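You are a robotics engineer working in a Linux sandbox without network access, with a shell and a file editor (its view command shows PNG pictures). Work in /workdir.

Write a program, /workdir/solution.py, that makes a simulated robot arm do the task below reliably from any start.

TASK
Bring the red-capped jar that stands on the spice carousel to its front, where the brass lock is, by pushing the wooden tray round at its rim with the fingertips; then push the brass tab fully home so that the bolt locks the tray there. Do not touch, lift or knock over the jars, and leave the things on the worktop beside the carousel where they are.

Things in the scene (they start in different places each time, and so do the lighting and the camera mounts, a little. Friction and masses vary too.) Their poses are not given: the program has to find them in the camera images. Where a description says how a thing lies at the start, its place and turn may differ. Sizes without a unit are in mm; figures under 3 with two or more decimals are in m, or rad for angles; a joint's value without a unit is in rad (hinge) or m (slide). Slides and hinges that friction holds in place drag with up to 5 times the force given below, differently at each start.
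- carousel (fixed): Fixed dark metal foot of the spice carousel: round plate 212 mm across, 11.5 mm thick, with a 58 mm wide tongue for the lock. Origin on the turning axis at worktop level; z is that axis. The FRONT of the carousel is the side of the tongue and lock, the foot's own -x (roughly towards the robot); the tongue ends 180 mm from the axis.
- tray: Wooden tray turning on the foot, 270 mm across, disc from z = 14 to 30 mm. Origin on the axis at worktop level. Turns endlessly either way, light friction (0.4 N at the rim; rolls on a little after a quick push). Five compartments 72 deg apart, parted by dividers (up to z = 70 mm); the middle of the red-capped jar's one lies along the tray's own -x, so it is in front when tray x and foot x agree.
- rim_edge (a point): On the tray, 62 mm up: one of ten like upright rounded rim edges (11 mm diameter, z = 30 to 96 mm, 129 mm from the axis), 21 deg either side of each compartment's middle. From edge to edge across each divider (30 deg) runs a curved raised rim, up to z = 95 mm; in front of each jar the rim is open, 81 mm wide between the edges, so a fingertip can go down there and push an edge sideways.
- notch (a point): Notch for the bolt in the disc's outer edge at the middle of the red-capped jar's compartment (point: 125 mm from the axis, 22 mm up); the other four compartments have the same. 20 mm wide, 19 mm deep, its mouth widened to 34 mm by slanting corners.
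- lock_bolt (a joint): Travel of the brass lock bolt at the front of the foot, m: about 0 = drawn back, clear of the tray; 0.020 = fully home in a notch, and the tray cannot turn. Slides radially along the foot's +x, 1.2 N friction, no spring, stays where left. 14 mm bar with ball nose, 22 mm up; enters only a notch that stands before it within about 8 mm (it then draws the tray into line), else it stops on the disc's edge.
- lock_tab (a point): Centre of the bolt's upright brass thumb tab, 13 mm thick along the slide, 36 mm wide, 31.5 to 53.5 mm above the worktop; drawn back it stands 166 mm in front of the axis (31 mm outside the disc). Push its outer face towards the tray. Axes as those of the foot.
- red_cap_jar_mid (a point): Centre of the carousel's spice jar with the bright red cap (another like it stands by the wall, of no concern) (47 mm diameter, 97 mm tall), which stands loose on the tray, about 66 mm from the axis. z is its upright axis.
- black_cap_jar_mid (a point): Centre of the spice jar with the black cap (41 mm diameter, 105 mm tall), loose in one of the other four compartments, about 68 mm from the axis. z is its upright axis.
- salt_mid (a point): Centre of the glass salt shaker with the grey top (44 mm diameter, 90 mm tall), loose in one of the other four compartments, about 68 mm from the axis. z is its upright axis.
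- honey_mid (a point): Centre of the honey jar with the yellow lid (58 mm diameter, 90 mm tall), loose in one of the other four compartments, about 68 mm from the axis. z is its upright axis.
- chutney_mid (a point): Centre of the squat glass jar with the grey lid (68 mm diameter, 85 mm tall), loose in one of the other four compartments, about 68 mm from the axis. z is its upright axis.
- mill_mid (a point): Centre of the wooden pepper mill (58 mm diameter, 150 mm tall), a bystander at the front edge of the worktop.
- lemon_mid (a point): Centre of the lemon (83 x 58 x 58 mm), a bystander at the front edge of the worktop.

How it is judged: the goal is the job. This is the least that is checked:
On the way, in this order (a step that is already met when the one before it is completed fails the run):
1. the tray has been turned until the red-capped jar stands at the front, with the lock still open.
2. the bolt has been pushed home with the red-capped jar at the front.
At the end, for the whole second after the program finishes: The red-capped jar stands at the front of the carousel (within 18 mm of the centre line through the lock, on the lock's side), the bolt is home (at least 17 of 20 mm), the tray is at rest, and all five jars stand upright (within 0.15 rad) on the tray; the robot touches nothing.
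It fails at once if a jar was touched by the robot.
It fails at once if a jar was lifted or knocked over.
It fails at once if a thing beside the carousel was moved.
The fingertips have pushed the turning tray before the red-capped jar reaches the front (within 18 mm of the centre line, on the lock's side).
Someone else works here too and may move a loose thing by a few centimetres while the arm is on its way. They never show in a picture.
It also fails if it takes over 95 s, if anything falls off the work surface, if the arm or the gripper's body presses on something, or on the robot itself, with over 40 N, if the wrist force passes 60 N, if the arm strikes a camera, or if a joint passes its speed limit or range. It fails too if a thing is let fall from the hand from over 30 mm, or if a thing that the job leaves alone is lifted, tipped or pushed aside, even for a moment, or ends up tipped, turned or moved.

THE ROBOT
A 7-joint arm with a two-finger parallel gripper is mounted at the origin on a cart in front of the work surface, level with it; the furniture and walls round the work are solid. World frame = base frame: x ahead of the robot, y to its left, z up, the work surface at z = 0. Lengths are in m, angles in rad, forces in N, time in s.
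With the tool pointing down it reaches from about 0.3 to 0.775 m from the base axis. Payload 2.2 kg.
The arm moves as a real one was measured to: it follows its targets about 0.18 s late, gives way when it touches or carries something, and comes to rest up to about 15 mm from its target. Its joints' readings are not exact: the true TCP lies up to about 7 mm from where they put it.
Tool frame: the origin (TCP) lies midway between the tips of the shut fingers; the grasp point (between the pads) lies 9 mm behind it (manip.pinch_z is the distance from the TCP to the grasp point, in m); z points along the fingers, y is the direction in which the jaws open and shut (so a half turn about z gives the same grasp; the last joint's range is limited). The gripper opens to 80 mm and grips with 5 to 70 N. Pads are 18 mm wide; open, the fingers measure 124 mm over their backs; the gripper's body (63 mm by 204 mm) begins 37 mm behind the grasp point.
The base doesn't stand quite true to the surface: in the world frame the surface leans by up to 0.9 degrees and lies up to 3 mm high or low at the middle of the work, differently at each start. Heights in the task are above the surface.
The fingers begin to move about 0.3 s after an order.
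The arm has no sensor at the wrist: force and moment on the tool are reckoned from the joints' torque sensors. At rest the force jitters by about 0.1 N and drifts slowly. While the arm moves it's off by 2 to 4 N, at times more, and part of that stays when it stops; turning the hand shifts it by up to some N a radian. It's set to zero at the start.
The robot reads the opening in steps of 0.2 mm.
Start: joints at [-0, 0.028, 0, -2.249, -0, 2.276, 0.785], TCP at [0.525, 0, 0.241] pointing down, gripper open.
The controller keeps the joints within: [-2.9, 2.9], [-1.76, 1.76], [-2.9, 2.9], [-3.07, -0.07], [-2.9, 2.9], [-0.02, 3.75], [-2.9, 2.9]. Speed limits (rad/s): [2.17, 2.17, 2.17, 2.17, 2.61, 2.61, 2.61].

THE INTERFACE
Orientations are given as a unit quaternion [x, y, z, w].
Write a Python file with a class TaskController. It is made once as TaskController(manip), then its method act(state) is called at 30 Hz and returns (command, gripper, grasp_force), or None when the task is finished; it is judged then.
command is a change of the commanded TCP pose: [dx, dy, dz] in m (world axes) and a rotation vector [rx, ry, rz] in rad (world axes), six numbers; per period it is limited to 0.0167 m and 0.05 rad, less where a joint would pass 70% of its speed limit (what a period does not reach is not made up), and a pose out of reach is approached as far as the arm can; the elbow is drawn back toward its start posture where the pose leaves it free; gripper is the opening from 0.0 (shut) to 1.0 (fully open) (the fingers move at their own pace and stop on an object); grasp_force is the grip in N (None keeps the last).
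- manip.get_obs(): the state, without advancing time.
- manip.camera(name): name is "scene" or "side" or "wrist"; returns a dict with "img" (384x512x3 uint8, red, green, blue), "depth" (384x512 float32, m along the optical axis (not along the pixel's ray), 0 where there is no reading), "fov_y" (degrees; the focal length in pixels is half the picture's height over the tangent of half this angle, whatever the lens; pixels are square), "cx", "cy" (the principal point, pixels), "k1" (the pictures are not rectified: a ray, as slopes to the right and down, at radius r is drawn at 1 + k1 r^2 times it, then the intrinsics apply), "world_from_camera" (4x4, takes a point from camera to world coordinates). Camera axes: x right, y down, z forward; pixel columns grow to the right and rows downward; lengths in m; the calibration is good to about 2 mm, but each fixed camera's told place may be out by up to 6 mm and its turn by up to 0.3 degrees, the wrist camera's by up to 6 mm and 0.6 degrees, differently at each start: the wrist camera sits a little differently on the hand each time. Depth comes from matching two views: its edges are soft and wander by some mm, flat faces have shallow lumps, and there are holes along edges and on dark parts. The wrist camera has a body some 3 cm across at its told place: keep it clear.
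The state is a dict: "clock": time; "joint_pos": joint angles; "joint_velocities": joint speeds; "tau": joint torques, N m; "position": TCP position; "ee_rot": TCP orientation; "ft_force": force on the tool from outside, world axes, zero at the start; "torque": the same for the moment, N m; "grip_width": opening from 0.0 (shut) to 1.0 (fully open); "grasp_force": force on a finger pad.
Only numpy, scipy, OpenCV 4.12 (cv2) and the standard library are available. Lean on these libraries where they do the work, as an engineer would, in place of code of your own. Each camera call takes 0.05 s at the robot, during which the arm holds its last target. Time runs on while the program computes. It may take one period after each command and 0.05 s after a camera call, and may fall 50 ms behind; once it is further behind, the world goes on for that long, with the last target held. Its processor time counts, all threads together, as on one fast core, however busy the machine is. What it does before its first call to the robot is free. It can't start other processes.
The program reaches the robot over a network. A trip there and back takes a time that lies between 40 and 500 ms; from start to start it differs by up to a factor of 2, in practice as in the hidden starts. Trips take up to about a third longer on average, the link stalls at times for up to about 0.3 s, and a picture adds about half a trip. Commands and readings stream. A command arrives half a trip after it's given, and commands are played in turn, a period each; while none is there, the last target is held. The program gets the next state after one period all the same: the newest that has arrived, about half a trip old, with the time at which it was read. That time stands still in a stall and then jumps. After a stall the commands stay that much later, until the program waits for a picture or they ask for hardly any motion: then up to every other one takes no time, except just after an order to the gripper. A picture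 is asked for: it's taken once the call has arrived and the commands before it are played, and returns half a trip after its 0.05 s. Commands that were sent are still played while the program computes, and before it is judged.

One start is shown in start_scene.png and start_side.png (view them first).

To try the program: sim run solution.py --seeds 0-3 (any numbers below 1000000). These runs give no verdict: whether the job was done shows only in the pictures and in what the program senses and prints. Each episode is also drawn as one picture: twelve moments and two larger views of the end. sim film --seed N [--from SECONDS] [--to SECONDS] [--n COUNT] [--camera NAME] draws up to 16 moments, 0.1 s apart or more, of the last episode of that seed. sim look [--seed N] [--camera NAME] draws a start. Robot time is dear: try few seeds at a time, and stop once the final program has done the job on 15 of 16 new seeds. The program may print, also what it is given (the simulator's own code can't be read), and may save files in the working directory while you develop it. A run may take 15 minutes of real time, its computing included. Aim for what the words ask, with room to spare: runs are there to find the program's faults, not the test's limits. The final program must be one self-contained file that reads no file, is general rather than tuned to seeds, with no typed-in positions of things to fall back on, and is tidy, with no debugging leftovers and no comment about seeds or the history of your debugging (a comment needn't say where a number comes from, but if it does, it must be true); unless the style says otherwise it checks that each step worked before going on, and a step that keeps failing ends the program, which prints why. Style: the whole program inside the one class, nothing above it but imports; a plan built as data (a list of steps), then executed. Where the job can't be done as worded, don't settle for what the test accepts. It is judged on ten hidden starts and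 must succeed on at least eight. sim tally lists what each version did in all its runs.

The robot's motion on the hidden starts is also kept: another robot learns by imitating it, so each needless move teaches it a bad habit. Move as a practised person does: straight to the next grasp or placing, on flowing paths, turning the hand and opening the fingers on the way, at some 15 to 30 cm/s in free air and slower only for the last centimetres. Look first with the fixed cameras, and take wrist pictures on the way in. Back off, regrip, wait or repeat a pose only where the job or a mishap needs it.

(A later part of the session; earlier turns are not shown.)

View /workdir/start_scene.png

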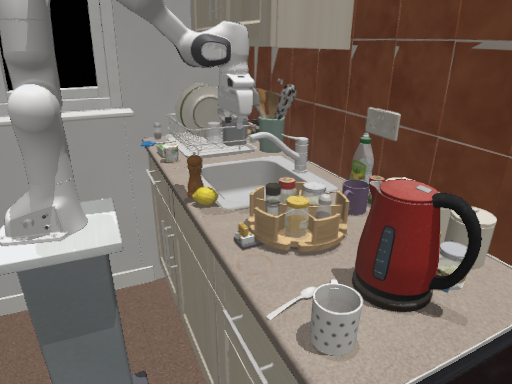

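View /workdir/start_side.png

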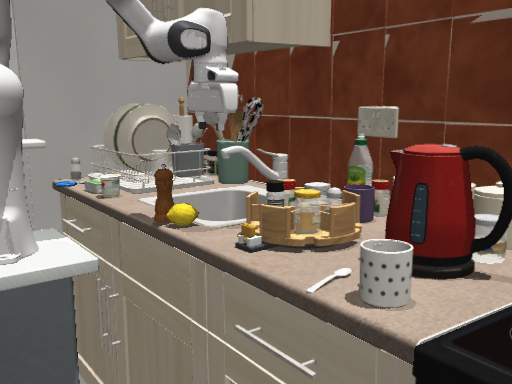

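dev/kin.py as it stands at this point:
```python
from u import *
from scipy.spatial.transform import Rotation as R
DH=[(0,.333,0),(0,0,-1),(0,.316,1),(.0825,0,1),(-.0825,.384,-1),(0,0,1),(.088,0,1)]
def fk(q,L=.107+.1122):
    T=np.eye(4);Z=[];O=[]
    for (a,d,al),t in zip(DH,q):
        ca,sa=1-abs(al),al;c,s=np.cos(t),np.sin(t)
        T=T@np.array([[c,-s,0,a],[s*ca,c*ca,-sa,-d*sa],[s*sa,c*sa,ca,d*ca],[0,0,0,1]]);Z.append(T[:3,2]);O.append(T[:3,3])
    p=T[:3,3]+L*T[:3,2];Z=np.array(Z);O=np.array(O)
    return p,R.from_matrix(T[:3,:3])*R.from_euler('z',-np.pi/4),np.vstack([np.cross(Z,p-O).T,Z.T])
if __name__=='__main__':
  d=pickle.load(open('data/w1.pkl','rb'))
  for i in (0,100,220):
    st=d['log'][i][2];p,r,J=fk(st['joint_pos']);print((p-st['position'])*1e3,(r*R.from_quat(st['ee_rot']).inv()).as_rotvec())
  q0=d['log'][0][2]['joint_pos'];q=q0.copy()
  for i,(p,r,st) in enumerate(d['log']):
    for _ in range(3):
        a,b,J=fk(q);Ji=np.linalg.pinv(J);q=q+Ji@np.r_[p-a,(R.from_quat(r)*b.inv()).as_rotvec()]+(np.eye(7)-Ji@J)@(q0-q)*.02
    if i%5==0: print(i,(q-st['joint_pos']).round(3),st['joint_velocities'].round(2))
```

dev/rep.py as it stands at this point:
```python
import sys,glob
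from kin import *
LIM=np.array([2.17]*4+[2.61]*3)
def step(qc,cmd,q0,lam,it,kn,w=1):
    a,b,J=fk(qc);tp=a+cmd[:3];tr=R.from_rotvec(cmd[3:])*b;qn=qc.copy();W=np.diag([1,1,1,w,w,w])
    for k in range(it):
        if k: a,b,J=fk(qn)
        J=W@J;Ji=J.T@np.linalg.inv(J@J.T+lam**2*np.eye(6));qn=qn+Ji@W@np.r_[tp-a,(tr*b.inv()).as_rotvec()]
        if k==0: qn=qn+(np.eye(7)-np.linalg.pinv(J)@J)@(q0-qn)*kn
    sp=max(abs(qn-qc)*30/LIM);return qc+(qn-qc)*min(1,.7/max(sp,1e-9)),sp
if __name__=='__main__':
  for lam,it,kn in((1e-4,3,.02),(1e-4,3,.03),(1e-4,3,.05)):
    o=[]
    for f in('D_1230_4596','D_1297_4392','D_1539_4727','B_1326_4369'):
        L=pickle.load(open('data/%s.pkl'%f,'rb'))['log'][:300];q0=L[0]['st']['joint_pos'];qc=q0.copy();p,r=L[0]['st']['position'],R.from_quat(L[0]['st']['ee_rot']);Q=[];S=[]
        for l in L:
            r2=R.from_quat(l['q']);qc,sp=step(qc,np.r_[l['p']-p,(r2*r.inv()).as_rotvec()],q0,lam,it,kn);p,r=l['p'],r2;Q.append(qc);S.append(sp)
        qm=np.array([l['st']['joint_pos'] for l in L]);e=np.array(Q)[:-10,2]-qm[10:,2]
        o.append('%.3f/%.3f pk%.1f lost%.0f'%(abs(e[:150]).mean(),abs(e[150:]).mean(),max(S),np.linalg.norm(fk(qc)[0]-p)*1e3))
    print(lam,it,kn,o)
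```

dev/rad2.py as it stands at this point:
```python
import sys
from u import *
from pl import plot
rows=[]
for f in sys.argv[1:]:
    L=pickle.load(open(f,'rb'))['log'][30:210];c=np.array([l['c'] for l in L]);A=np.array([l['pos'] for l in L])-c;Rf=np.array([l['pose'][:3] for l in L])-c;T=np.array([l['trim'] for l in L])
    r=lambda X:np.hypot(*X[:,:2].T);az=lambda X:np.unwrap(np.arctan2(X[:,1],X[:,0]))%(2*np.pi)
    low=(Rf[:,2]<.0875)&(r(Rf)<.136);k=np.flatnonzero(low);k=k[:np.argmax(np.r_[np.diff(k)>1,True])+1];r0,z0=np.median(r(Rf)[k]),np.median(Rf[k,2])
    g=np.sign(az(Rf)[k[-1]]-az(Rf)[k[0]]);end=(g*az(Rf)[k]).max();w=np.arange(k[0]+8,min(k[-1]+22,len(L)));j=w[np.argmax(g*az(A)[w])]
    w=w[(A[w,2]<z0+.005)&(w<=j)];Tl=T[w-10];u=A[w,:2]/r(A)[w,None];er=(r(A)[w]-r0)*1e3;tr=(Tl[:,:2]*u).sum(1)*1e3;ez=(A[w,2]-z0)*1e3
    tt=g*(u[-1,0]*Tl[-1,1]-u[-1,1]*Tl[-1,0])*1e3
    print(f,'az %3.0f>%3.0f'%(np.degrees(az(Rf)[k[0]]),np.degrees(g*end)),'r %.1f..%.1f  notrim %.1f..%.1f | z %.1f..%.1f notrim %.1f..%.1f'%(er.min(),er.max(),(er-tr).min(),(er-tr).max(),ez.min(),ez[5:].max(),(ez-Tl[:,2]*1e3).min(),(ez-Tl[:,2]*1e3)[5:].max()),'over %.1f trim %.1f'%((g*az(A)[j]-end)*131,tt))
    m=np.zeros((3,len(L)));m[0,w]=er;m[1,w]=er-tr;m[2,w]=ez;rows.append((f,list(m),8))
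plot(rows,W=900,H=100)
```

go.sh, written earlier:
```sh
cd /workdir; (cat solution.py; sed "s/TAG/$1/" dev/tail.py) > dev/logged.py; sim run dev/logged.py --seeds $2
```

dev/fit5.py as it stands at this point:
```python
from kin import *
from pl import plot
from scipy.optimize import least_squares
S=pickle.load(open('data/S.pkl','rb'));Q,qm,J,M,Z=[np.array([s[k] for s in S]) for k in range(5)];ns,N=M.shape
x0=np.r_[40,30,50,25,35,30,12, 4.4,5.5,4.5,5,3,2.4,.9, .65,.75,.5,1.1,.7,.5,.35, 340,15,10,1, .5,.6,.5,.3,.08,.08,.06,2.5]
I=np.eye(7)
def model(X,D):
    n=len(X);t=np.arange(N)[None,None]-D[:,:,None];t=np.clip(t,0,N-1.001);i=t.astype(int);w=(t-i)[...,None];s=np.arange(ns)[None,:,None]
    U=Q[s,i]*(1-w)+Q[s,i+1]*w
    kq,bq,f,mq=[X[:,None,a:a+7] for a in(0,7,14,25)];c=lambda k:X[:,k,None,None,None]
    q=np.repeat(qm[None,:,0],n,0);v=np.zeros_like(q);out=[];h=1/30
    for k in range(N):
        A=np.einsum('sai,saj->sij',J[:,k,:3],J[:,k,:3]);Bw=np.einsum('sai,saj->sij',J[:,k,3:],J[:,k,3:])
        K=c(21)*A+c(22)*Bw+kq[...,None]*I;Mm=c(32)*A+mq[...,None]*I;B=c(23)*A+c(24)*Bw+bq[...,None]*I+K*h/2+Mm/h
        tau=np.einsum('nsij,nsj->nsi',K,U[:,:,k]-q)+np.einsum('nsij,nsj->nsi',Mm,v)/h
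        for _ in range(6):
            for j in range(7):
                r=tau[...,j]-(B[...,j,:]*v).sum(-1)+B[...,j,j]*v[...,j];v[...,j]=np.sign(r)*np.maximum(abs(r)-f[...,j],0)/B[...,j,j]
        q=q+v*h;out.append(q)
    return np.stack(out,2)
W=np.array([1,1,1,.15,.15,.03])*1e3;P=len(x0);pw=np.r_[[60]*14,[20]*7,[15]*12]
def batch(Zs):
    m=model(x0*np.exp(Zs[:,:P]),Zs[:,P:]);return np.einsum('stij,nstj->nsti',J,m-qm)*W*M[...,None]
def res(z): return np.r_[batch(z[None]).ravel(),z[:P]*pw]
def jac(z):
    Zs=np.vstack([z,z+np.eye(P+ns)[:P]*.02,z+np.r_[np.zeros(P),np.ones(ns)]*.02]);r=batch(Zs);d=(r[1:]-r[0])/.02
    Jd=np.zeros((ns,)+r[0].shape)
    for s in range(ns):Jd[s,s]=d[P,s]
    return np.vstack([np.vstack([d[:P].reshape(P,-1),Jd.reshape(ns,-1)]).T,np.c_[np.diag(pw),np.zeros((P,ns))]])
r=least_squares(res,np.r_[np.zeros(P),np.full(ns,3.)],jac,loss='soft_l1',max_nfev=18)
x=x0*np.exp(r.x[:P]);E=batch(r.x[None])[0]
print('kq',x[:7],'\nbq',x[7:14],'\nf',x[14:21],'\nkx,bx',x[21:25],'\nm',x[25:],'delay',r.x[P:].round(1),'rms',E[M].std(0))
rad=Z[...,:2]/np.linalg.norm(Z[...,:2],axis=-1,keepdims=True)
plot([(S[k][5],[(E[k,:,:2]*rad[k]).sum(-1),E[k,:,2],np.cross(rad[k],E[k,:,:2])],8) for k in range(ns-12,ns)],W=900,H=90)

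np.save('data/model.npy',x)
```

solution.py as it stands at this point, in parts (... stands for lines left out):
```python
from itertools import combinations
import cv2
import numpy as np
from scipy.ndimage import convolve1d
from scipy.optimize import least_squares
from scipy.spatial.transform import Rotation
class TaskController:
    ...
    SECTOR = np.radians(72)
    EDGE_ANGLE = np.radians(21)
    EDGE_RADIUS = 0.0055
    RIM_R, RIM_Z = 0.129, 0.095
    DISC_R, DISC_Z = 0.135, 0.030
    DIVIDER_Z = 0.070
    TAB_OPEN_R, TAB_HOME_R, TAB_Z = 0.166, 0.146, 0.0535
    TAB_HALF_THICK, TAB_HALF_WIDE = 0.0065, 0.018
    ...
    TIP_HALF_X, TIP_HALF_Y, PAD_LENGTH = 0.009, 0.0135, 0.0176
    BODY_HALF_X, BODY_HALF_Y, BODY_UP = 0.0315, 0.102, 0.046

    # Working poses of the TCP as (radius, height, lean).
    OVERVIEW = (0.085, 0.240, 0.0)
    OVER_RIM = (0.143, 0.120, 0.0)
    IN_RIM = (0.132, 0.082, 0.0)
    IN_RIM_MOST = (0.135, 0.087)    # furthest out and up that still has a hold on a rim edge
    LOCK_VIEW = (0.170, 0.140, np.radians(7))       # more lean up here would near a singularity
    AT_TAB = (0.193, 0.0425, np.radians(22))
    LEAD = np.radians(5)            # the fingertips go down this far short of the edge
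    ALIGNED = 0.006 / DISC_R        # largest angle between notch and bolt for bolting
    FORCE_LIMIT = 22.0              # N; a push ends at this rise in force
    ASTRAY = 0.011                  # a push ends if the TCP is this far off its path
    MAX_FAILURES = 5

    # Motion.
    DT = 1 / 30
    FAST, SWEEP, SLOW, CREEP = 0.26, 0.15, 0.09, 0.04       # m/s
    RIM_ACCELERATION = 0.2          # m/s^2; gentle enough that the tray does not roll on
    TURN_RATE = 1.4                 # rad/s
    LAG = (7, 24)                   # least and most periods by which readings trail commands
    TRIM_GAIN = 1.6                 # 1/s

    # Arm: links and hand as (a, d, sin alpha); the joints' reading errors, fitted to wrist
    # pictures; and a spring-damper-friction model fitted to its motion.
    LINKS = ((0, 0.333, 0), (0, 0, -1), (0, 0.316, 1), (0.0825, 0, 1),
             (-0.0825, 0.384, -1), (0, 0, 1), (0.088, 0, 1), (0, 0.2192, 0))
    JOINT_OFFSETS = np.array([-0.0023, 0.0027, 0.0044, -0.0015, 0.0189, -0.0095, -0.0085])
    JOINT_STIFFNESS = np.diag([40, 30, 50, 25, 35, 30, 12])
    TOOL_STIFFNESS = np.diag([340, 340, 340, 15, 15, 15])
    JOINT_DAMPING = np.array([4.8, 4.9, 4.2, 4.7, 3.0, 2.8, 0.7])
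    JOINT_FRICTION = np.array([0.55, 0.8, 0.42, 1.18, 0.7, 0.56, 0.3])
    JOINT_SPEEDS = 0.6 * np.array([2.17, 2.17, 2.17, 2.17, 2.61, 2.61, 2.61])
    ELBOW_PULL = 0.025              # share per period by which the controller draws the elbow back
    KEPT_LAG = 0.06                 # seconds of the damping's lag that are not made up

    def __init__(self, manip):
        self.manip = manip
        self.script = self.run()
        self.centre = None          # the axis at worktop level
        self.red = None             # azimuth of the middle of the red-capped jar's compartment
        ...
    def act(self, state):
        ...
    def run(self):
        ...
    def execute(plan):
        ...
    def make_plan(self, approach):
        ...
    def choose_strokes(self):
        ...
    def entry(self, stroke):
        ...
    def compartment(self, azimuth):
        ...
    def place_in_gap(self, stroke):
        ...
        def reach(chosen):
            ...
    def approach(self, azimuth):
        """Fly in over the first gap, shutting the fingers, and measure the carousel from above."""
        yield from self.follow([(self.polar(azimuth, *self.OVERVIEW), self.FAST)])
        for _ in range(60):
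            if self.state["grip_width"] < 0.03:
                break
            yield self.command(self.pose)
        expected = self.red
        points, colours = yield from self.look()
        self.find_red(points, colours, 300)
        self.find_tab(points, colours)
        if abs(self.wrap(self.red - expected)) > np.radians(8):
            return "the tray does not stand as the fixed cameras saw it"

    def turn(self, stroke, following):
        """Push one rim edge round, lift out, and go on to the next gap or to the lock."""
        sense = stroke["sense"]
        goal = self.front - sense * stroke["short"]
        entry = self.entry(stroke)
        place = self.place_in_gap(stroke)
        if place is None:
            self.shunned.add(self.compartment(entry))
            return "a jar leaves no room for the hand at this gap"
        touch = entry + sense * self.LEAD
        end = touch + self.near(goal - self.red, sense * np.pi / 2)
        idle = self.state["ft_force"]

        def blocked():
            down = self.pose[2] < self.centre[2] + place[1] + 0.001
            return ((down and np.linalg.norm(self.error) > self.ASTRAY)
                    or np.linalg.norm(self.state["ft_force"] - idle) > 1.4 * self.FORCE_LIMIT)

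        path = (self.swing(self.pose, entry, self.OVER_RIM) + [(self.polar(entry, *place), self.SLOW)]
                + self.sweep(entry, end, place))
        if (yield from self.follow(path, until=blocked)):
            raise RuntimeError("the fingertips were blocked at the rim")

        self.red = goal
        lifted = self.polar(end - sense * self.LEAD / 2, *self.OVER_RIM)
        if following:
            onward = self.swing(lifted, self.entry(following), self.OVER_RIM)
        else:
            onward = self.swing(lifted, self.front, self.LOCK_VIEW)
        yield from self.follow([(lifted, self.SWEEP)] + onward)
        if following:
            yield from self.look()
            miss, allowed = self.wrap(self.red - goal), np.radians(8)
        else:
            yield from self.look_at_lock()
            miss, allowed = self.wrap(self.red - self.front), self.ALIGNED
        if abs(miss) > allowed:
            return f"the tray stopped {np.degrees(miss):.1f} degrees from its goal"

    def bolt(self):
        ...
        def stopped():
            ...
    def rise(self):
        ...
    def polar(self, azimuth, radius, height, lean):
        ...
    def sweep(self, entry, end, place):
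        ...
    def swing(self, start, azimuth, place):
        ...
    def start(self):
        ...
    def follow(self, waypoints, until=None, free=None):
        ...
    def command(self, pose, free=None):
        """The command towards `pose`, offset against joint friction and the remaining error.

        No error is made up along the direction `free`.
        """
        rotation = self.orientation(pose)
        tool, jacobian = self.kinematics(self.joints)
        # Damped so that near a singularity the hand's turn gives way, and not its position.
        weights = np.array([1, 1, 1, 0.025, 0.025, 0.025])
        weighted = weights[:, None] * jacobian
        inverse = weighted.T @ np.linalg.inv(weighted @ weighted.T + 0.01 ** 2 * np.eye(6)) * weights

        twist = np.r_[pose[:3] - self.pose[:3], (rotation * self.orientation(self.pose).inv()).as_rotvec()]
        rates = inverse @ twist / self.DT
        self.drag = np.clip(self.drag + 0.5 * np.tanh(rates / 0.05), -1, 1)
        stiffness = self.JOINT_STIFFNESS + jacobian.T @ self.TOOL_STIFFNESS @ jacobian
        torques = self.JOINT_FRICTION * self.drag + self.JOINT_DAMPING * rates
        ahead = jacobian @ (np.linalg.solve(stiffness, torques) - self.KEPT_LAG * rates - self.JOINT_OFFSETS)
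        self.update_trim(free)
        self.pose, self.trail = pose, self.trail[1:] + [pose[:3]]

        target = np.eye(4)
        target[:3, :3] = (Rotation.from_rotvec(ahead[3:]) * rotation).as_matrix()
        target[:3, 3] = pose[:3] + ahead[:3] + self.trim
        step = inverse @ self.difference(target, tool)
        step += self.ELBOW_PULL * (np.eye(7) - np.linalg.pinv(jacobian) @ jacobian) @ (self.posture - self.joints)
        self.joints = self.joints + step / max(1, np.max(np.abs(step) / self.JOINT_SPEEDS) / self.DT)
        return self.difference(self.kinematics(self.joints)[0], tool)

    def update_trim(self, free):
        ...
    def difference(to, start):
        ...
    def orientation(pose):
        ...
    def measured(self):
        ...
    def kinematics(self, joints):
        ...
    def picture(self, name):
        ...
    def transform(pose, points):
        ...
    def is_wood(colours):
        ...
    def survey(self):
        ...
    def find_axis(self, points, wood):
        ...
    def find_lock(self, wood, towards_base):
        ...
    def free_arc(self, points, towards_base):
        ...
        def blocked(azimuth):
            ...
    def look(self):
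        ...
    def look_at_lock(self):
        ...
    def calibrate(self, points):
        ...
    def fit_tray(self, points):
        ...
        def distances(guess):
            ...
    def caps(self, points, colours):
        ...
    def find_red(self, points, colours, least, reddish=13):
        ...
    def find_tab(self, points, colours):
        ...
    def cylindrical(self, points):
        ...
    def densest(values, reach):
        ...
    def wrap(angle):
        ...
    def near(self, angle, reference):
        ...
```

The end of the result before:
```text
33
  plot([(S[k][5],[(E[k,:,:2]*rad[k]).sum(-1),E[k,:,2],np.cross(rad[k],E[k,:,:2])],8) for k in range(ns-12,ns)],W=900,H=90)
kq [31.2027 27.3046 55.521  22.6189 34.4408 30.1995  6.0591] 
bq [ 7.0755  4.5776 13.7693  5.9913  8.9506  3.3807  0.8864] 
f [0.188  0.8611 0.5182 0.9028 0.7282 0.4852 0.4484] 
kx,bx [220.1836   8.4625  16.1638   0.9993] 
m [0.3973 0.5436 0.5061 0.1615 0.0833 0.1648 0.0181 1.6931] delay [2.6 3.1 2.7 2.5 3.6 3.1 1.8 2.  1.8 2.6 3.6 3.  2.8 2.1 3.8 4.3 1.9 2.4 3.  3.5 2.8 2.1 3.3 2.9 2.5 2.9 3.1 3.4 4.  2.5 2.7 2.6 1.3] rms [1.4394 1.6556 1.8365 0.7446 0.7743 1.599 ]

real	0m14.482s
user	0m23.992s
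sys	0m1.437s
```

```bash
cd /workdir; sed -i 's|        torques = self.JOINT_FRICTION \* self.drag + self.JOINT_DAMPING \* rates|        damping = self.JOINT_DAMPING + jacobian.T @ self.TOOL_DAMPING @ jacobian\n        torques = self.JOINT_FRICTION * self.drag + damping @ rates|; s|    JOINT_DAMPING = np.array(\(.*\))$|    JOINT_DAMPING = np.diag(\1)\n    TOOL_DAMPING = np.diag([0, 0, 0, 0, 0, 0])|' solution.py
cat > dev/os2.py <<'E'
import sys;sys.path.insert(0,'.')
from kin import *
from rep import step
from solution import TaskController as TC
import multiprocessing as mp
X=np.load('data/model.npy')
class C(TC):
    JOINT_OFFSETS=np.zeros(7)
    def look_at_lock(s):
        for i in range(3): yield s.command(s.pose)
        for i in range(6): yield np.zeros(6)
        s.trail=[s.pose[:3]]*s.LAG[1];s.ov=getattr(s,'ov',np.linalg.norm(s.state['position']-s.pose[:3]))
    look=look_at_lock
class M:
    def camera(s,n): return dict(world_from_camera=np.eye(4))
def sim(c,front,red,V,d=5,drag=.8):
    s=type('X',(C,),V)(M());q0=np.array([0,.027,0,-2.248,0,2.276,.785]);q=q0.copy();qc=q0.copy();v=np.zeros(7);hist=[q]*d;ck=[0];log=[];pk=0
    def st(q): p,r,_=fk(q);ck[0]+=1/30;return dict(position=p,joint_pos=q,ft_force=np.zeros(3),clock=ck[0],joint_velocities=v*0)
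    s.state=st(q);s.centre=np.array(c);s.start();s.front=np.radians(front);s.red=np.radians(red);s.arc=np.radians([72,240]);s.jars=np.zeros((0,3))
    S=s.choose_strokes()[:1];g=S[0]['sense'];touch=s.entry(S[0])+g*s.LEAD;s.ASTRAY=1
    def run():
        yield from s.follow([(s.polar(s.entry(S[0]),*s.OVERVIEW),s.FAST)]);yield from s.look()
        yield from s.turn(S[0],None)
    far=touch
    for cmd in run():
        qc,sp=step(qc,cmd,q0,1e-4,2,.03);pk=max(pk,sp);p,_,j=fk(q);A=j[:3].T@j[:3];Bw=j[3:].T@j[3:];h=1/30
        K=X[21]*A+X[22]*Bw+np.diag(X[:7]);Mm=X[32]*A+np.diag(X[25:32]);B=X[23]*A+X[24]*Bw+np.diag(X[7:14])+K*h/2+Mm/h
        r,a,z=s.cylindrical(p);a=a%(2*np.pi);F=np.zeros(3)
        if z<.095 and g*(a-far)>-.002: F=-g*drag*np.array([-np.sin(a),np.cos(a),0]);far=g*max(g*far,g*a)
        tau=K@(qc-q)+Mm@v/h+j[:3].T@F
        for _ in range(6):
            for i in range(7):
                u=tau[i]-B[i]@v+B[i,i]*v[i];v[i]=np.sign(u)*max(abs(u)-X[14+i],0)/B[i,i]
        q=q+v*h;hist.append(q);s.state=st(hist[-d]);log.append((r,a,z,*s.cylindrical(s.pose[:3])))
    L=np.array(log);end=(g*(L[:,4]%(2*np.pi)))[L[:,5]<.0825].max();m=(L[:,2]<.088)&(g*(L[:,1]-touch)>-.04);m&=np.arange(len(L))<=np.argmax(np.where(m,g*L[:,1],-9))
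    e=(L[m,0]-s.IN_RIM[0])*1e3;z=(L[m,2]-.082)*1e3
    return e.min(),e.max(),z.min(),z[3:].max(),(g*far-end)*131,s.ov*1e3,pk
CASES=[((.557,-.29,0),152.6,229),((.558,-.272,0),160.4,201.2),((.564,-.30,0),154.7,243.4),((.555,-.352,0),181,61),((.604,-.339,0),178,114.6),((.575,-.324,0),156,72),((.555,-.286,0),159,69),((.578,-.243,0),178,322)]
def job(a): return sim(*a[1],a[0],*a[2:])
def ev(n,V,*a):
    with mp.Pool(4) as p: r=np.array(p.map(job,[(V,c,*a) for c in CASES]))
    print(n,'r %.1f..%.1f z %.1f..%.1f'%(r[:,0].min(),r[:,1].max(),r[:,2].min(),r[:,3].max()),'over',r[:,4].round(1),'ov',r[:,5].round(0),'pk %.2f'%r[:,6].max())
NEW=dict(JOINT_STIFFNESS=np.diag([31,28,55,22,34,31,7]),TOOL_STIFFNESS=np.diag([220]*3+[9]*3),JOINT_FRICTION=np.array([.2,.84,.5,.92,.72,.5,.42]),JOINT_DAMPING=np.diag([7,4.8,12,5.9,8,3.5,.9]),TOOL_DAMPING=np.diag([16]*3+[1]*3),KEPT_LAG=.12)
if __name__=='__main__':
    ev('old',{});ev('old g.6',dict(TRIM_GAIN=.6));ev('new',NEW);ev('new g.6',dict(NEW,TRIM_GAIN=.6));ev('new g.6 lag.16',dict(NEW,TRIM_GAIN=.6,KEPT_LAG=.16));ev('new g.6 lag.08',dict(NEW,TRIM_GAIN=.6,KEPT_LAG=.08));ev('new g.6 drag2',dict(NEW,TRIM_GAIN=.6),5,2);ev('new g.6 drag.4 stall',dict(NEW,TRIM_GAIN=.6),13,.4)
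E
OMP_NUM_THREADS=1 python dev/os2.py
```

```text
old r -2.8..4.2 z -2.2..2.9 over [ 0.9  1.9 -0.1 -3.4 -2.9 -0.3 -0.  -1.5] ov [7. 5. 7. 5. 6. 6. 6. 4.] pk 0.56
old g.6 r -2.3..2.8 z -1.6..2.8 over [ 0.6  1.2 -0.  -3.6 -3.1 -0.7 -0.6 -1.8] ov [6. 5. 7. 5. 5. 6. 5. 4.] pk 0.56
new r -3.1..3.7 z -1.1..2.2 over [ 1.7  2.5  0.7 -2.4 -1.7  1.   1.1 -0.8] ov [7. 6. 7. 5. 4. 5. 5. 5.] pk 0.56
new g.6 r -2.2..3.3 z -1.8..2.0 over [ 1.9  2.3  1.3 -2.8 -2.3  0.9  1.2 -0.9] ov [7. 6. 7. 5. 4. 5. 5. 5.] pk 0.56
new g.6 lag.16 r -2.4..3.0 z -1.1..1.6 over [ 1.7  2.2  1.1 -3.1 -2.5  0.6  0.8 -1.2] ov [8. 6. 8. 5. 5. 6. 5. 5.] pk 0.52
new g.6 lag.08 r -2.4..4.0 z -2.3..2.7 over [ 1.7  2.2  1.2 -2.4 -2.   1.   1.4 -0.5] ov [6. 6. 7. 5. 4. 5. 4. 5.] pk 0.60
new g.6 drag2 r -2.7..2.4 z -1.8..3.2 over [-2.  -1.4 -2.5 -6.2 -5.9 -3.1 -2.7 -4.2] ov [7. 6. 7. 5. 4. 5. 5. 5.] pk 0.56
new g.6 drag.4 stall r -2.6..3.8 z -2.3..1.7 over [ 3.3  3.7  2.6 -1.8 -1.2  2.   2.3  0.1] ov [ 9.  9. 11. 12. 10. 10.  8. 13.] pk 0.56
```

```bash
cd /workdir; python - <<'E'
s=open('solution.py').read()
def between(a,b,new):
    global s
    i=s.index(a);j=s.index(b,i);s=s[:i]+new+s[j:]
def rep(a,b,n=1):
    global s
    assert s.count(a)==n,(a,s.count(a))
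    s=s.replace(a,b)
between("    JOINT_STIFFNESS =","    JOINT_SPEEDS",'''    JOINT_STIFFNESS = np.diag([31, 28, 55, 22, 34, 31, 7])
    TOOL_STIFFNESS = np.diag([220, 220, 220, 9, 9, 9])
    JOINT_DAMPING = np.diag([7.0, 4.8, 12.0, 5.9, 8.0, 3.5, 0.9])
    TOOL_DAMPING = np.diag([16, 16, 16, 1, 1, 1])
    JOINT_FRICTION = np.array([0.2, 0.84, 0.5, 0.92, 0.72, 0.5, 0.42])
''')
rep("KEPT_LAG = 0.06 ","KEPT_LAG = 0.14 ");rep("TRIM_GAIN = 1.6","TRIM_GAIN = 0.8");rep("(0.193, 0.0425,","(0.193, 0.0435,")
rep("    ALIGNED =","    RUN_ON = np.radians(0.8)        # a stroke is aimed this much short, as the arm glides on\n    ALIGNED =")
rep("sense * np.pi / 2)\n","sense * np.pi / 2) - sense * self.RUN_ON\n")
rep('''        yield from self.follow([(self.polar(azimuth, *self.OVERVIEW), self.FAST)])
''','''        view = self.polar(azimuth, *self.OVERVIEW)
        yield from self.follow([(0.08 * self.pose + 0.92 * view, self.FAST), (view, self.FAST / 2)])
''')
open('solution.py','w').write(s)
E
bash dev/go.sh F 15-20; python dev/rad2.py data/F_*; cat solution.py
```

```text
seed 15: ran (16.92 s, 0.06 s of it while the program computed)
  peaks (forces smoothed over 0.04 s; joint_speed as a share of its limit): {'wrist_N': 16.24, 'joint_speed': 0.53}
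  printed:
    0.0 survey [ 541.6 -328.4   -5.9] red 289.4 front 152.1 tab None
     arc [ 72. 239.] shun {np.int64(4)}
     strokes [(-1, 138, 85), (-1, 282, 0)]
     shift [-0.8  4.7  3. ]
    2.1 look - - 106/116 99/120 92/134 [ 544.4 -324.9   -4.1] red 289.4 front 152.1 tab None
         tab True 164.2 front 151.9 miss 137.5
         gap 3 [0.132 0.082 0.   ]
    7.9 look 93/127 - - - - [ 546.4 -325.1   -5.2] red 237.7 front 151.9 tab 164.2
         gap 0 [0.132 0.087 0.   ]
    11.7 look 94/127 - - - - [ 545.3 -325.6   -4.3] red 150.1 front 151.9 tab 164.2
         tab True 166.0 front 152.4 miss -2.3
    15.5 look 94/127 - - - - [ 545.2 -325.5   -4.4] red 151.3 front 152.4 tab 166.0
         tab True 146.5 front 152.0 miss -0.7
    Done: the red-capped jar is in front and the bolt is home.
    F_1187_4225
seed 16: ran (11.26 s, 0.05 s of it while the program computed)
  peaks (forces smoothed over 0.04 s; joint_speed as a share of its limit): {'wrist_N': 17.72, 'joint_speed': 0.51}
  printed:
    0.0 survey [ 589.8 -276.7    4.2] red 83.4 front 166.1 tab None
     arc [ 72. 245.] shun {np.int64(3)}
     strokes [(1, 91, 0)]
     shift [3.5 1.  2.7]
    2.0 look 117/127 78/118 85/116 - 107/120 [ 591.9 -277.4    3.6] red 81.8 front 166.1 tab None
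         tab True 163.3 front 162.6 miss -80.9
         gap 0 [0.1331 0.087  0.    ]
    5.9 look 116/127 - - - - [ 592.1 -277.7    3.7] red 163.0 front 162.6 tab 163.3
         tab True 163.8 front 163.1 miss -0.1
    9.8 look 116/127 - - - - [ 592.2 -277.2    3.7] red 163.1 front 163.1 tab 163.8
         tab True 146.0 front 163.0 miss 0.1
    Done: the red-capped jar is in front and the bolt is home.
    F_1360_4660
seed 17: ran (17.25 s, 0.09 s of it while the program computed)
  peaks (forces smoothed over 0.04 s; joint_speed as a share of its limit): {'wrist_N': 16.03, 'joint_speed': 0.54}
  printed:
    0.0 survey [ 556.6 -332.5   -2.5] red 15.1 front 165.4 tab None
     arc [ 72. 239.] shun {np.int64(3)}
     strokes [(1, 167, 92), (1, 23, 0)]
     shift [-2.6  1.   2.5]
    2.5 look - 95/116 95/121 114/136 - [ 561.  -334.5   -1.9] red 14.4 front 165.4 tab None
         tab True 163.5 front 163.5 miss -149.1
         gap 2 [0.132 0.082 0.   ]
    8.2 look 96/128 - - - - [ 5.588e+02 -3.340e+02 -3.000e-01] red 70.9 front 163.5 tab 163.5
         gap 0 [0.132 0.087 0.   ]
    11.9 look 97/128 - - - - [ 560.9 -334.8   -1.6] red 164.3 front 163.5 tab 163.5
         tab True 164.3 front 163.1 miss 1.2
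    15.8 look 97/128 - - - - [ 561.  -334.4   -1.6] red 164.4 front 163.1 tab 164.3
         tab True 146.3 front 163.3 miss 1.1
    Done: the red-capped jar is in front and the bolt is home.
    F_1450_4330
seed 18: ran (13.85 s)
  peaks (forces smoothed over 0.04 s; joint_speed as a share of its limit): {'wrist_N': 14.57, 'joint_speed': 0.52}
  printed:
    0.0 survey [ 554.5 -271.3   -1. ] red 356.7 front 154.6 tab None
     arc [ 72. 244.] shun {np.int64(2)}
     strokes [(1, 76, 0)]
     shift [ 4.2 -1.5  3.5]
    2.1 look 86/128 85/118 92/135 82/114 - [ 556.  -274.8    2.4] red 355.1 front 154.6 tab None
         tab True 164.3 front 153.2 miss -158.1
         gap 1 [0.132 0.082 0.   ]
    8.6 look 89/128 - - - - [ 555.6 -275.     0.8] red 151.9 front 153.2 tab 164.3
         tab True 164.8 front 153.5 miss -1.6
    12.4 look 89/128 - - - - [ 556.  -274.9    0.8] red 152.1 front 153.5 tab 164.8
         tab True 145.7 front 153.3 miss -1.2
    Done: the red-capped jar is in front and the bolt is home.
    F_1394_4543
seed 19: ran (18.38 s)
  peaks (forces smoothed over 0.04 s; joint_speed as a share of its limit): {'wrist_N': 16.68, 'joint_speed': 0.53}
  printed:
    0.0 survey [ 574.  -304.1   -3.4] red 343.6 front 153.0 tab None
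     arc [ 72. 242.] shun {np.int64(1)}
     strokes [(-1, 192, 86), (-1, 336, 0)]
     shift [ 2.6  2.4 -0.7]
    2.8 look - - 94/121 104/118 96/116 [ 581.4 -305.2   -1.1] red 343.9 front 153.0 tab None
         tab True 162.0 front 153.2 miss -169.3
         gap 3 [0.132 0.082 0.   ]
    9.2 look 88/128 - - - 92/116 [ 581.4 -304.8   -1.3] red 237.6 front 153.2 tab 162.0
         gap 0 [0.132 0.087 0.   ]
    12.8 look 89/128 - - - - [ 579.8 -306.6   -0.9] red 151.0 front 153.2 tab 162.0
         tab True 163.4 front 152.4 miss -1.5
    16.9 look 88/128 - - - - [ 579.7 -306.3   -0.9] red 151.3 front 152.4 tab 163.4
         tab True 145.9 front 152.4 miss -1.1
    Done: the red-capped jar is in front and the bolt is home.
    F_1390_4453
seed 20: ran (11.09 s)
  peaks (forces smoothed over 0.04 s; joint_speed as a share of its limit): {'wrist_N': 20.51, 'joint_speed': 0.52}
  printed:
    0.0 survey [ 553.  -308.9    2.4] red 124.8 front 170.9 tab None
     arc [ 72. 241.] shun {np.int64(2)}
     strokes [(1, 132, 0)]
     shift [-0.  -0.6  1.7]
    2.0 look 106/127 105/120 - - 95/115 [ 556.3 -305.1    2.6] red 125.0 front 170.9 tab None
         tab True 161.3 front 169.1 miss -44.1
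         gap 0 [0.132 0.087 0.   ]
    5.5 look 106/127 - - - - [ 556.4 -305.7    1.1] red 170.5 front 169.1 tab 161.3
         tab True 164.4 front 169.2 miss 1.3
    9.6 look 105/127 - - - - [ 556.4 -305.4    1.2] red 170.5 front 169.2 tab 164.4
         tab True 146.1 front 169.1 miss 1.5
    Done: the red-capped jar is in front and the bolt is home.
    F_1238_4435
seed 15 drawn, picture: /workdir/pics/film_44_15.png
seed 16 drawn, picture: /workdir/pics/film_44_16.png
seed 17 drawn, picture: /workdir/pics/film_44_17.png
seed 18 drawn, picture: /workdir/pics/film_44_18.png
seed 19 drawn, picture: /workdir/pics/film_44_19.png
seed 20 drawn, picture: /workdir/pics/film_44_20.png
6 run
data/F_1187_4225.pkl az 138> 81 r -0.3..2.5  notrim -0.9..1.9 | z -2.6..0.8 notrim -3.7..-1.3 over -2.3 trim -1.4
data/F_1238_4435.pkl az 136>181 r 0.1..3.5  notrim -0.5..3.1 | z -1.6..-0.3 notrim -1.9..-1.2 over 3.7 trim 1.4
data/F_1360_4660.pkl az  93>174 r -1.5..1.9  notrim -2.0..0.8 | z -1.2..0.8 notrim -1.9..-0.1 over 3.1 trim 0.6
data/F_1390_4453.pkl az 192> 84 r -1.6..2.3  notrim -2.4..1.7 | z -0.6..0.2 notrim -1.1..-0.4 over -1.0 trim -0.0
data/F_1394_4543.pkl az  75>237 r -2.0..1.7  notrim -2.5..2.9 | z -0.7..1.1 notrim -1.8..1.1 over -1.7 trim -1.3
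data/F_1450_4330.pkl az 166>227 r -2.5..2.3  notrim -3.3..1.0 | z -2.0..1.7 notrim -2.9..0.2 over -3.0 trim -2.0
from itertools import combinations

import cv2
import numpy as np
from scipy.ndimage import convolve1d
from scipy.optimize import least_squares
from scipy.spatial.transform import Rotation


class TaskController:
    """Turns the spice carousel until the red-capped jar is in front, then bolts it.

    The shut fingertips go down into a gap of the rim and push a rim edge round, in one
    or more strokes; then they push the brass tab home. Every step ends with a wrist
    picture, which checks that step and aims the next.

    Azimuths are measured about the carousel's axis, in world axes. A pose is
    (x, y, z, yaw, lean): at yaw = azimuth - pi the wrist camera is on the axis' side of the
    hand. The hand leans only towards the robot's base, which keeps the wrist joints calm.
    """

    # Carousel (m, rad); heights are above the worktop.
    SECTOR = np.radians(72)
    EDGE_ANGLE = np.radians(21)
    EDGE_RADIUS = 0.0055
    RIM_R, RIM_Z = 0.129, 0.095
    DISC_R, DISC_Z = 0.135, 0.030
    DIVIDER_Z = 0.070
    TAB_OPEN_R, TAB_HOME_R, TAB_Z = 0.166, 0.146, 0.0535
    TAB_HALF_THICK, TAB_HALF_WIDE = 0.0065, 0.018

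    # The hand: its shut fingertips, and its body, which begins BODY_UP above the TCP.
    TIP_HALF_X, TIP_HALF_Y, PAD_LENGTH = 0.009, 0.0135, 0.0176
    BODY_HALF_X, BODY_HALF_Y, BODY_UP = 0.0315, 0.102, 0.046

    # Working poses of the TCP as (radius, height, lean).
    OVERVIEW = (0.085, 0.240, 0.0)
    OVER_RIM = (0.143, 0.120, 0.0)
    IN_RIM = (0.132, 0.082, 0.0)
    IN_RIM_MOST = (0.135, 0.087)    # furthest out and up that still has a hold on a rim edge
    LOCK_VIEW = (0.170, 0.140, np.radians(7))       # more lean up here would near a singularity
    AT_TAB = (0.193, 0.0435, np.radians(22))
    LEAD = np.radians(5)            # the fingertips go down this far short of the edge
    RUN_ON = np.radians(0.8)        # a stroke is aimed this much short, as the arm glides on
    ALIGNED = 0.006 / DISC_R        # largest angle between notch and bolt for bolting
    FORCE_LIMIT = 22.0              # N; a push ends at this rise in force
    ASTRAY = 0.011                  # a push ends if the TCP is this far off its path
    MAX_FAILURES = 5

    # Motion.
    DT = 1 / 30
    FAST, SWEEP, SLOW, CREEP = 0.26, 0.15, 0.09, 0.04       # m/s
    RIM_ACCELERATION = 0.2          # m/s^2; gentle enough that the tray does not roll on
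    TURN_RATE = 1.4                 # rad/s
    LAG = (7, 24)                   # least and most periods by which readings trail commands
    TRIM_GAIN = 0.8                 # 1/s

    # Arm: links and hand as (a, d, sin alpha); the joints' reading errors, fitted to wrist
    # pictures; and a spring-damper-friction model fitted to its motion.
    LINKS = ((0, 0.333, 0), (0, 0, -1), (0, 0.316, 1), (0.0825, 0, 1),
             (-0.0825, 0.384, -1), (0, 0, 1), (0.088, 0, 1), (0, 0.2192, 0))
    JOINT_OFFSETS = np.array([-0.0023, 0.0027, 0.0044, -0.0015, 0.0189, -0.0095, -0.0085])
    JOINT_STIFFNESS = np.diag([31, 28, 55, 22, 34, 31, 7])
    TOOL_STIFFNESS = np.diag([220, 220, 220, 9, 9, 9])
    JOINT_DAMPING = np.diag([7.0, 4.8, 12.0, 5.9, 8.0, 3.5, 0.9])
    TOOL_DAMPING = np.diag([16, 16, 16, 1, 1, 1])
    JOINT_FRICTION = np.array([0.2, 0.84, 0.5, 0.92, 0.72, 0.5, 0.42])
    JOINT_SPEEDS = 0.6 * np.array([2.17, 2.17, 2.17, 2.17, 2.61, 2.61, 2.61])
    ELBOW_PULL = 0.025              # share per period by which the controller draws the elbow back
    KEPT_LAG = 0.14                 # seconds of the damping's lag that are not made up

    def __init__(self, manip):
        self.manip = manip
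        self.script = self.run()
        self.centre = None          # the axis at worktop level
        self.red = None             # azimuth of the middle of the red-capped jar's compartment
        self.front = None           # azimuth of the lock
        self.tab_r = None           # radius of the tab's middle
        self.arc = None             # range of azimuths in which the hand can work
        self.shunned = set()        # compartments, counted from the red one, too tight for the hand
        self.jars = None            # points on the jars' tops: radius, angle from `red`, height
        self.mount_shift = None     # correction to the wrist camera's place on the hand
        self.rays = {}

    def act(self, state):
        self.state = state
        command = next(self.script, None)
        return None if command is None else (command, 0.0, 20.0)

    # ------------------------------------------------------------------ plan

    def run(self):
        """Survey, plan and execute; after a failed step, plan again from where things stand."""
        self.start()
        lost = True
        for _ in range(self.MAX_FAILURES):
            try:
                if lost:
                    yield from self.rise()
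                    self.survey()
                problem = yield from self.execute(self.make_plan(approach=lost))
                lost = False
            except RuntimeError as error:
                problem, lost = str(error), True
            if not problem:
                print("Done: the red-capped jar is in front and the bolt is home.")
                return
            print(f"Failed: {problem}.")
        print(f"Giving up after {self.MAX_FAILURES} failures; the last: {problem}.")

    @staticmethod
    def execute(plan):
        """Do the steps in turn, up to the first that reports a problem."""
        for step, *arguments in plan:
            problem = yield from step(*arguments)
            if problem:
                return problem

    def make_plan(self, approach):
        """The list of (step, arguments...) that leads from the present state to the locked tray."""
        aligned = abs(self.wrap(self.front - self.red)) < self.ALIGNED
        strokes = [] if aligned else self.choose_strokes()
        plan = []
        if approach:
            plan.append((self.approach, self.entry(strokes[0]) if strokes else self.front))
        plan += [(self.turn, stroke, following) for stroke, following in zip(strokes, strokes[1:] + [None])]
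        plan.append((self.bolt,))
        return plan

    def choose_strokes(self):
        """The strokes with the least travel that bring the red-capped jar to the front.

        A stroke pushes in the direction `sense`, with the fingertips at `offset` from the
        red compartment, until that compartment is `short` of the front.
        """
        contact = self.EDGE_ANGLE - (self.EDGE_RADIUS + self.TIP_HALF_Y) / self.RIM_R
        here = self.pose[3] + np.pi
        least = np.radians(15)
        options = []
        for sense in (1, -1):
            # Angles here are multiplied by `sense`, so that pushing increases them.
            low, high = sorted(sense * self.arc)
            low += self.LEAD
            total = sense * (self.front - self.red) % (2 * np.pi)
            foremost = high - (high - sense * self.red - contact) % self.SECTOR
            edges = [edge for edge in np.arange(foremost, low - total, -self.SECTOR)
                     if self.compartment(sense * edge) not in self.shunned]
            for count in (1, 2, 3):
                for chosen in map(np.array, combinations(edges, count)):
                    # Each edge is within the arc for part of the turn; hand over where two are.
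                    earliest = np.maximum(low - chosen[1:], least)
                    latest = np.minimum(high - chosen[:-1], total - least)
                    stops = np.r_[(earliest + latest) / 2, total]
                    if (chosen[0] < low or chosen[-1] + total > high
                            or (earliest > latest).any() or (np.diff(stops) < least).any()):
                        continue
                    travel = (abs(sense * chosen[0] - here) + total + chosen[0] - chosen[-1]
                              + count * self.SECTOR + abs(sense * (chosen[-1] + total) - self.front))
                    options.append((travel, [
                        {"sense": sense, "offset": self.wrap(sense * edge - self.red), "short": total - stop}
                        for edge, stop in zip(chosen, stops)]))
        if not options:
            raise RuntimeError("there is no room for the hand along the rim")
        return min(options, key=lambda option: option[0])[1]

    def entry(self, stroke):
        """Azimuth at which the fingertips go down for a stroke."""
        return self.near(self.red + stroke["offset"] - stroke["sense"] * self.LEAD, self.arc.mean())
< truncated lines 284-489 >
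...joints)
        self.joints = self.joints + step / max(1, np.max(np.abs(step) / self.JOINT_SPEEDS) / self.DT)
        return self.difference(self.kinematics(self.joints)[0], tool)

    def update_trim(self, free):
        """Integrate the position error, from fresh readings only.

        The link's delay varies, so the error is taken from the nearest point of the trail.
        """
        if self.state["clock"] <= self.clock:
            return
        self.clock = self.state["clock"]
        due = np.array(self.trail[:1 - self.LAG[0]])
        errors = np.linspace(due[:-1], due[1:], 8).reshape(-1, 3) - self.measured()[0][:3, 3]
        self.error = errors[np.argmin(np.linalg.norm(errors, axis=1))]
        if free is not None:
            self.error = self.error - (self.error @ free) * free
        self.trim = np.clip(self.trim + self.TRIM_GAIN * self.DT * self.error, -0.015, 0.015)

    @staticmethod
    def difference(to, start):
        """The move from one 4x4 pose to another, as a shift and a rotation vector."""
        return np.r_[to[:3, 3] - start[:3, 3], Rotation.from_matrix(to[:3, :3] @ start[:3, :3].T).as_rotvec()]

    @staticmethod
    def orientation(pose):
        bearing = np.arctan2(pose[1], pose[0])
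        return Rotation.from_euler("ZYZ", [bearing, np.pi - pose[4], np.pi + bearing - pose[3]])

    def measured(self):
        """The tool's pose and Jacobian by the latest joint readings, freed of their errors."""
        return self.kinematics(self.state["joint_pos"] + self.JOINT_OFFSETS)

    def kinematics(self, joints):
        """The tool's 4x4 pose and its Jacobian."""
        frame, frames = np.eye(4), []
        for (a, d, sa), q in zip(self.LINKS, np.r_[joints, -np.pi / 4]):
            ca, c, s = 1 - abs(sa), np.cos(q), np.sin(q)
            frame = frame @ [[c, -s, 0, a], [s * ca, c * ca, -sa, -d * sa],
                             [s * sa, c * sa, ca, d * ca], [0, 0, 0, 1]]
            frames.append(frame)
        axes, origins = np.array(frames)[:7, :3, 2], np.array(frames)[:7, :3, 3]
        return frame, np.hstack([np.cross(axes, frame[:3, 3] - origins), axes]).T

    # ------------------------------------------------------------ perception

    def picture(self, name):
        """A camera's points in its own frame, their HSV colours, and the camera's pose."""
        shot = self.manip.camera(name)
        depth = shot["depth"]
        if name not in self.rays:
            rows, columns = depth.shape
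            focal = rows / 2 / np.tan(np.radians(shot["fov_y"]) / 2)
            v, u = np.mgrid[:rows, :columns].astype(np.float32)
            x, y = (u - np.float32(shot["cx"])) / np.float32(focal), (v - np.float32(shot["cy"])) / np.float32(focal)
            drawn, scale = x * x + y * y, 1
            for _ in range(3):
                scale = 1 + np.float32(shot["k1"]) * drawn / scale ** 2
            self.rays[name] = np.dstack([x / scale, y / scale, np.ones_like(x)]).reshape(-1, 3)
        depth = depth.ravel()
        seen = np.flatnonzero(depth)
        colours = cv2.cvtColor(shot["img"], cv2.COLOR_RGB2HSV).reshape(-1, 3).take(seen, axis=0)
        return (self.rays[name].take(seen, axis=0) * depth[seen, None], colours,
                np.array(shot["world_from_camera"]))

    @staticmethod
    def transform(pose, points):
        return cv2.transform(points[None], pose[:3])[0]

    @staticmethod
    def is_wood(colours):
        """Wood or brass."""
        return (colours[:, 0] >= 11) & (colours[:, 0] <= 26) & (colours[:, 1] > 80) & (colours[:, 2] > 35)

    def survey(self):
        """Rough estimates from the fixed cameras: of the tray, and the first time of its foot too."""
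        clouds = []
        for name in ("scene", "side"):
            points, colours, camera = self.picture(name)
            points = self.transform(camera, points)
            keep = ((points[:, 0] > 0.25) & (points[:, 0] < 1.0) & (np.abs(points[:, 1]) < 0.8)
                    & (points[:, 2] > -0.02) & (points[:, 2] < 0.22))
            clouds.append((points[keep], colours[keep]))
        points, colours = map(np.vstack, zip(*clouds))
        wood = points[self.is_wood(colours)]
        if self.arc is None:
            self.find_axis(points, wood)

        radius, azimuth, height = self.cylindrical(wood)
        walls = (radius < 0.145) & (height > 0.045) & (height < self.RIM_Z)
        rim = walls & (np.abs(radius - self.RIM_R) < 0.012)
        self.red = np.angle(-np.exp(5j * azimuth[rim]).sum()) / 5       # some compartment's middle
        self.fit_tray(wood[walls])
        self.jars = np.empty((0, 3))
        if not self.find_red(points, colours, 8, reddish=7):
            raise RuntimeError("the red-capped jar is not in sight")
        # The black-capped jar is the one that reaches higher than the hand's body can pass.
        numbers, shades = self.caps(points, colours)
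        darkest = numbers[numbers > 0][np.argsort(shades[numbers > 0, 2])[:40]]
        self.shunned = {np.bincount(darkest).argmax()} if len(darkest) else set()
        if self.arc is None:
            towards_base = np.arctan2(-self.centre[1], -self.centre[0]) % (2 * np.pi)
            self.find_lock(wood, towards_base)
            self.arc = self.free_arc(points, towards_base)

    def find_axis(self, points, wood):
        """The axis is where a ring of the rim's size covers the most wood."""
        rim = wood[(wood[:, 2] > 0.025) & (wood[:, 2] < self.RIM_Z)]
        cell = 0.004
        xs, ys = np.arange(0.25, 1.0, cell), np.arange(-0.8, 0.8, cell)
        counts = np.minimum(np.histogram2d(rim[:, 0], rim[:, 1], (xs, ys))[0], 4)
        distance = cell * np.hypot(*np.mgrid[-40:41, -40:41])
        ring = (np.abs(distance - self.RIM_R) < 0.006) + 0.3 * (distance < self.DISC_R)
        votes = cv2.filter2D(counts, -1, ring, borderType=cv2.BORDER_CONSTANT)
        i, j = np.unravel_index(votes.argmax(), votes.shape)
        if votes[i, j] < 200:
            raise RuntimeError("the carousel is not in sight")
        self.centre = np.array([xs[i] + cell / 2, ys[j] + cell / 2, 0.0])
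        radius, _, height = self.cylindrical(points)
        self.centre[2] = np.median(height[(radius > 0.16) & (radius < 0.25) & (height < 0.02)])

    def find_lock(self, wood, towards_base):
        """The front is where brass stands outside the disc, on the robot's side."""
        radius, azimuth, height = self.cylindrical(wood)
        azimuth = self.near(azimuth, towards_base)
        brass = azimuth[(np.abs(radius - self.TAB_OPEN_R) < 0.015) & (height > 0.02) & (height < 0.06)
                        & (np.abs(azimuth - towards_base) < np.pi / 2)]
        if len(brass) < 10:
            raise RuntimeError("the lock is not in sight")
        self.front = self.densest(brass, self.TAB_HALF_WIDE / self.TAB_OPEN_R)

    def free_arc(self, points, towards_base):
        """The range of azimuths round the front in which the hand reaches and clears tall things."""
        radius, _, height = self.cylindrical(points)
        things = points[(radius > 0.16) & (radius < 0.35) & (height > 0.09)]
        cells, counts = np.unique(np.round(things / 0.01), axis=0, return_counts=True)
        things = cells[counts >= 4] * 0.01
        margin = 0.025

        def blocked(azimuth):
            pose = self.polar(azimuth, *self.IN_RIM)
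            x, y, z = self.orientation(pose).inv().apply(things - pose[:3]).T
            body = ((np.abs(x) < self.BODY_HALF_X + margin) & (np.abs(y) < self.BODY_HALF_Y + margin)
                    & (z < margin - self.BODY_UP))
            wrist = (np.hypot(x, y) < 0.055 + margin) & (z < margin - 0.11)
            return (body | wrist).any()

        # The last joint's range ends the arc on the robot's left.
        limits = []
        for bound in (max(towards_base - np.radians(90), np.radians(72)), towards_base + np.radians(90)):
            azimuths = np.linspace(self.front, bound, 25)
            limits.append(next((a for a, b in zip(azimuths, azimuths[1:]) if blocked(b)), bound))
        return np.array(limits)

    def look(self):
        """Measure the tray in a wrist picture; returns the picture's points and colours."""
        for _ in range(3):                      # the arm is still gliding to a stop
            yield self.command(self.pose)
        points, colours, camera = self.picture("wrist")
        self.trail = [self.pose[:3]] * self.LAG[1]
        self.state = self.manip.get_obs()
        if self.mount_shift is None:
            self.calibrate(points[points[:, 2] < 0.125])
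        camera[:3, 3] += camera[:3, :3] @ self.mount[:3, :3].T @ self.mount_shift
        camera = self.measured()[0] @ np.linalg.inv(self.kinematics(self.state["joint_pos"])[0]) @ camera
        points, colours = self.transform(camera, points[::2]), colours[::2]

        wood = points[self.is_wood(colours)]
        radius, _, height = self.cylindrical(wood)
        disc = height[(radius < self.DISC_R) & (np.abs(height - self.DISC_Z) < 0.02)]
        if len(disc) < 300:
            raise RuntimeError("the tray is not in the wrist picture")
        rise = self.densest(disc, 0.003) - self.DISC_Z
        self.centre[2] += rise
        height -= rise
        rim = (np.abs(radius - self.RIM_R) < 0.025) & (np.abs(height - self.RIM_Z) < 0.005)
        dividers = (radius < 0.11) & (np.abs(height - self.DIVIDER_Z) < 0.004)
        self.fit_tray(wood[rim | dividers])
        radius, azimuth, height = self.cylindrical(points)
        tops = (radius < self.RIM_R - 0.004) & (height > 0.108) & (height < 0.142)
        self.jars = np.vstack([self.jars, np.column_stack([radius, azimuth - self.red, height])[tops]])
        return points, colours

    def look_at_lock(self):
        """Measure the tray and the tab in one picture, in which the red cap must show."""
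        points, colours = yield from self.look()
        if not self.find_tab(points, colours):
            raise RuntimeError("the tab is not in the wrist picture")
        if not self.find_red(points, colours, 200):
            raise RuntimeError("the red-capped jar is not at the front")

    def calibrate(self, points):
        """Find the error in the wrist camera's place from where it sees the shut fingertips."""
        x, y, z = self.transform(self.mount, points).T
        pads = (np.abs(y) < 0.02) & (z > -0.013) & (z < -0.006) & (np.abs(x - self.TIP_HALF_X) < 0.01)
        if pads.sum() < 100:
            raise RuntimeError("the shut fingertips are not in the wrist picture")
        face = np.median(x[pads])
        middle = np.mean(np.percentile(y[pads & (np.abs(x - face) < 0.0015)], [5, 95]))
        ledge = (np.abs(y - middle) < 0.005) & (x < face - 0.003) & (np.abs(z + self.PAD_LENGTH) < 0.008)
        if ledge.sum() < 20:
            raise RuntimeError("the pads' upper ends are not in the wrist picture")
        self.mount_shift = np.array([self.TIP_HALF_X - face, -middle, -self.PAD_LENGTH - np.median(z[ledge])])

    def fit_tray(self, points):
        """Refine the axis and the tray's angle on points of the rim and the dividers."""
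        if len(points) < 50:
            raise RuntimeError("too little of the tray's rim is in sight")
        points = points[::1 + len(points) // 1500, :2].astype(float)
        half = self.SECTOR / 2

        def distances(guess):
            x, y = (points - guess[:2]).T
            radius = np.hypot(x, y)
            off = np.abs((np.arctan2(y, x) - guess[2]) % self.SECTOR - half)    # angle from a divider
            to_rim = np.hypot(radius - self.RIM_R, radius * np.maximum(off - half + self.EDGE_ANGLE, 0))
            return np.where(radius > 0.113, to_rim, radius * np.sin(off))

        fit = least_squares(distances, [*self.centre[:2], self.red], loss="cauchy", f_scale=0.005,
                            x_scale=[1, 1, 1 / self.RIM_R], xtol=1e-4, max_nfev=25)
        if np.median(fit.fun) > 0.008:
            raise RuntimeError("what is in sight does not match the tray")
        self.centre[:2], self.red = fit.x[:2], fit.x[2]

    def caps(self, points, colours):
        """Compartment numbers and colours of the points at the height of the jars' caps."""
        radius, azimuth, height = self.cylindrical(points)
        caps = (radius > 0.03) & (radius < 0.12) & (height > 0.105) & (height < 0.142)
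        return self.compartment(azimuth[caps]), colours[caps]

    def find_red(self, points, colours, least, reddish=13):
        """Pick the compartment with the red cap; False if fewer than `least` points show it.

        Hues up to `reddish` count, since from above the cap looks salmon.
        """
        numbers, shades = self.caps(points, colours)
        hue, saturation, value = shades.T
        red = ((hue <= reddish) | (hue >= 172)) & (saturation > 70) & (value > 40)
        counts = np.bincount(numbers[red], minlength=5)
        if counts.max() < least:
            return False
        self.red += self.SECTOR * counts.argmax()
        self.jars[:, 1] -= self.SECTOR * counts.argmax()
        self.shunned = {(number - counts.argmax()) % 5 for number in self.shunned}
        return True

    def find_tab(self, points, colours):
        """Measure the azimuth and radius of the tab from its top; False if that is not in sight."""
        radius, azimuth, height = self.cylindrical(points[self.is_wood(colours)])
        side = radius * np.sin(azimuth - self.front)
        top = ((np.abs(height - self.TAB_Z) < 0.005) & (radius > 0.137) & (radius < 0.18)
               & (np.abs(self.wrap(azimuth - self.front)) < np.radians(20)))
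        if top.sum() < 60:
            return False
        top &= np.abs(side - self.densest(side[top], self.TAB_HALF_WIDE)) < self.TAB_HALF_WIDE + 0.005
        top &= np.abs(radius - self.densest(radius[top], self.TAB_HALF_THICK)) < self.TAB_HALF_THICK + 0.003
        left, right = np.percentile(self.near(azimuth[top], self.front), [3, 97])
        if (right - left) * np.median(radius[top]) < 1.5 * self.TAB_HALF_WIDE:
            return False
        self.front = (left + right) / 2
        self.tab_r = np.mean(np.percentile(radius[top] * np.cos(azimuth[top] - self.front), [10, 90]))
        return True

    def cylindrical(self, points):
        """Radius, azimuth and height of points about the carousel's axis."""
        x, y, z = (points - self.centre).T
        return np.hypot(x, y), np.arctan2(y, x), z

    @staticmethod
    def densest(values, reach):
        """The middle of the largest cluster among `values`, of half width `reach`."""
        values = np.sort(values)
        ends = np.searchsorted(values, values + 2 * reach)
        best = np.argmax(ends - np.arange(len(values)))
        return np.median(values[best:ends[best]])

    @staticmethod
    def wrap(angle):
        return (angle + np.pi) % (2 * np.pi) - np.pi

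    def near(self, angle, reference):
        """The same direction as `angle`, within half a turn of `reference`."""
        return reference + self.wrap(angle - reference)
```

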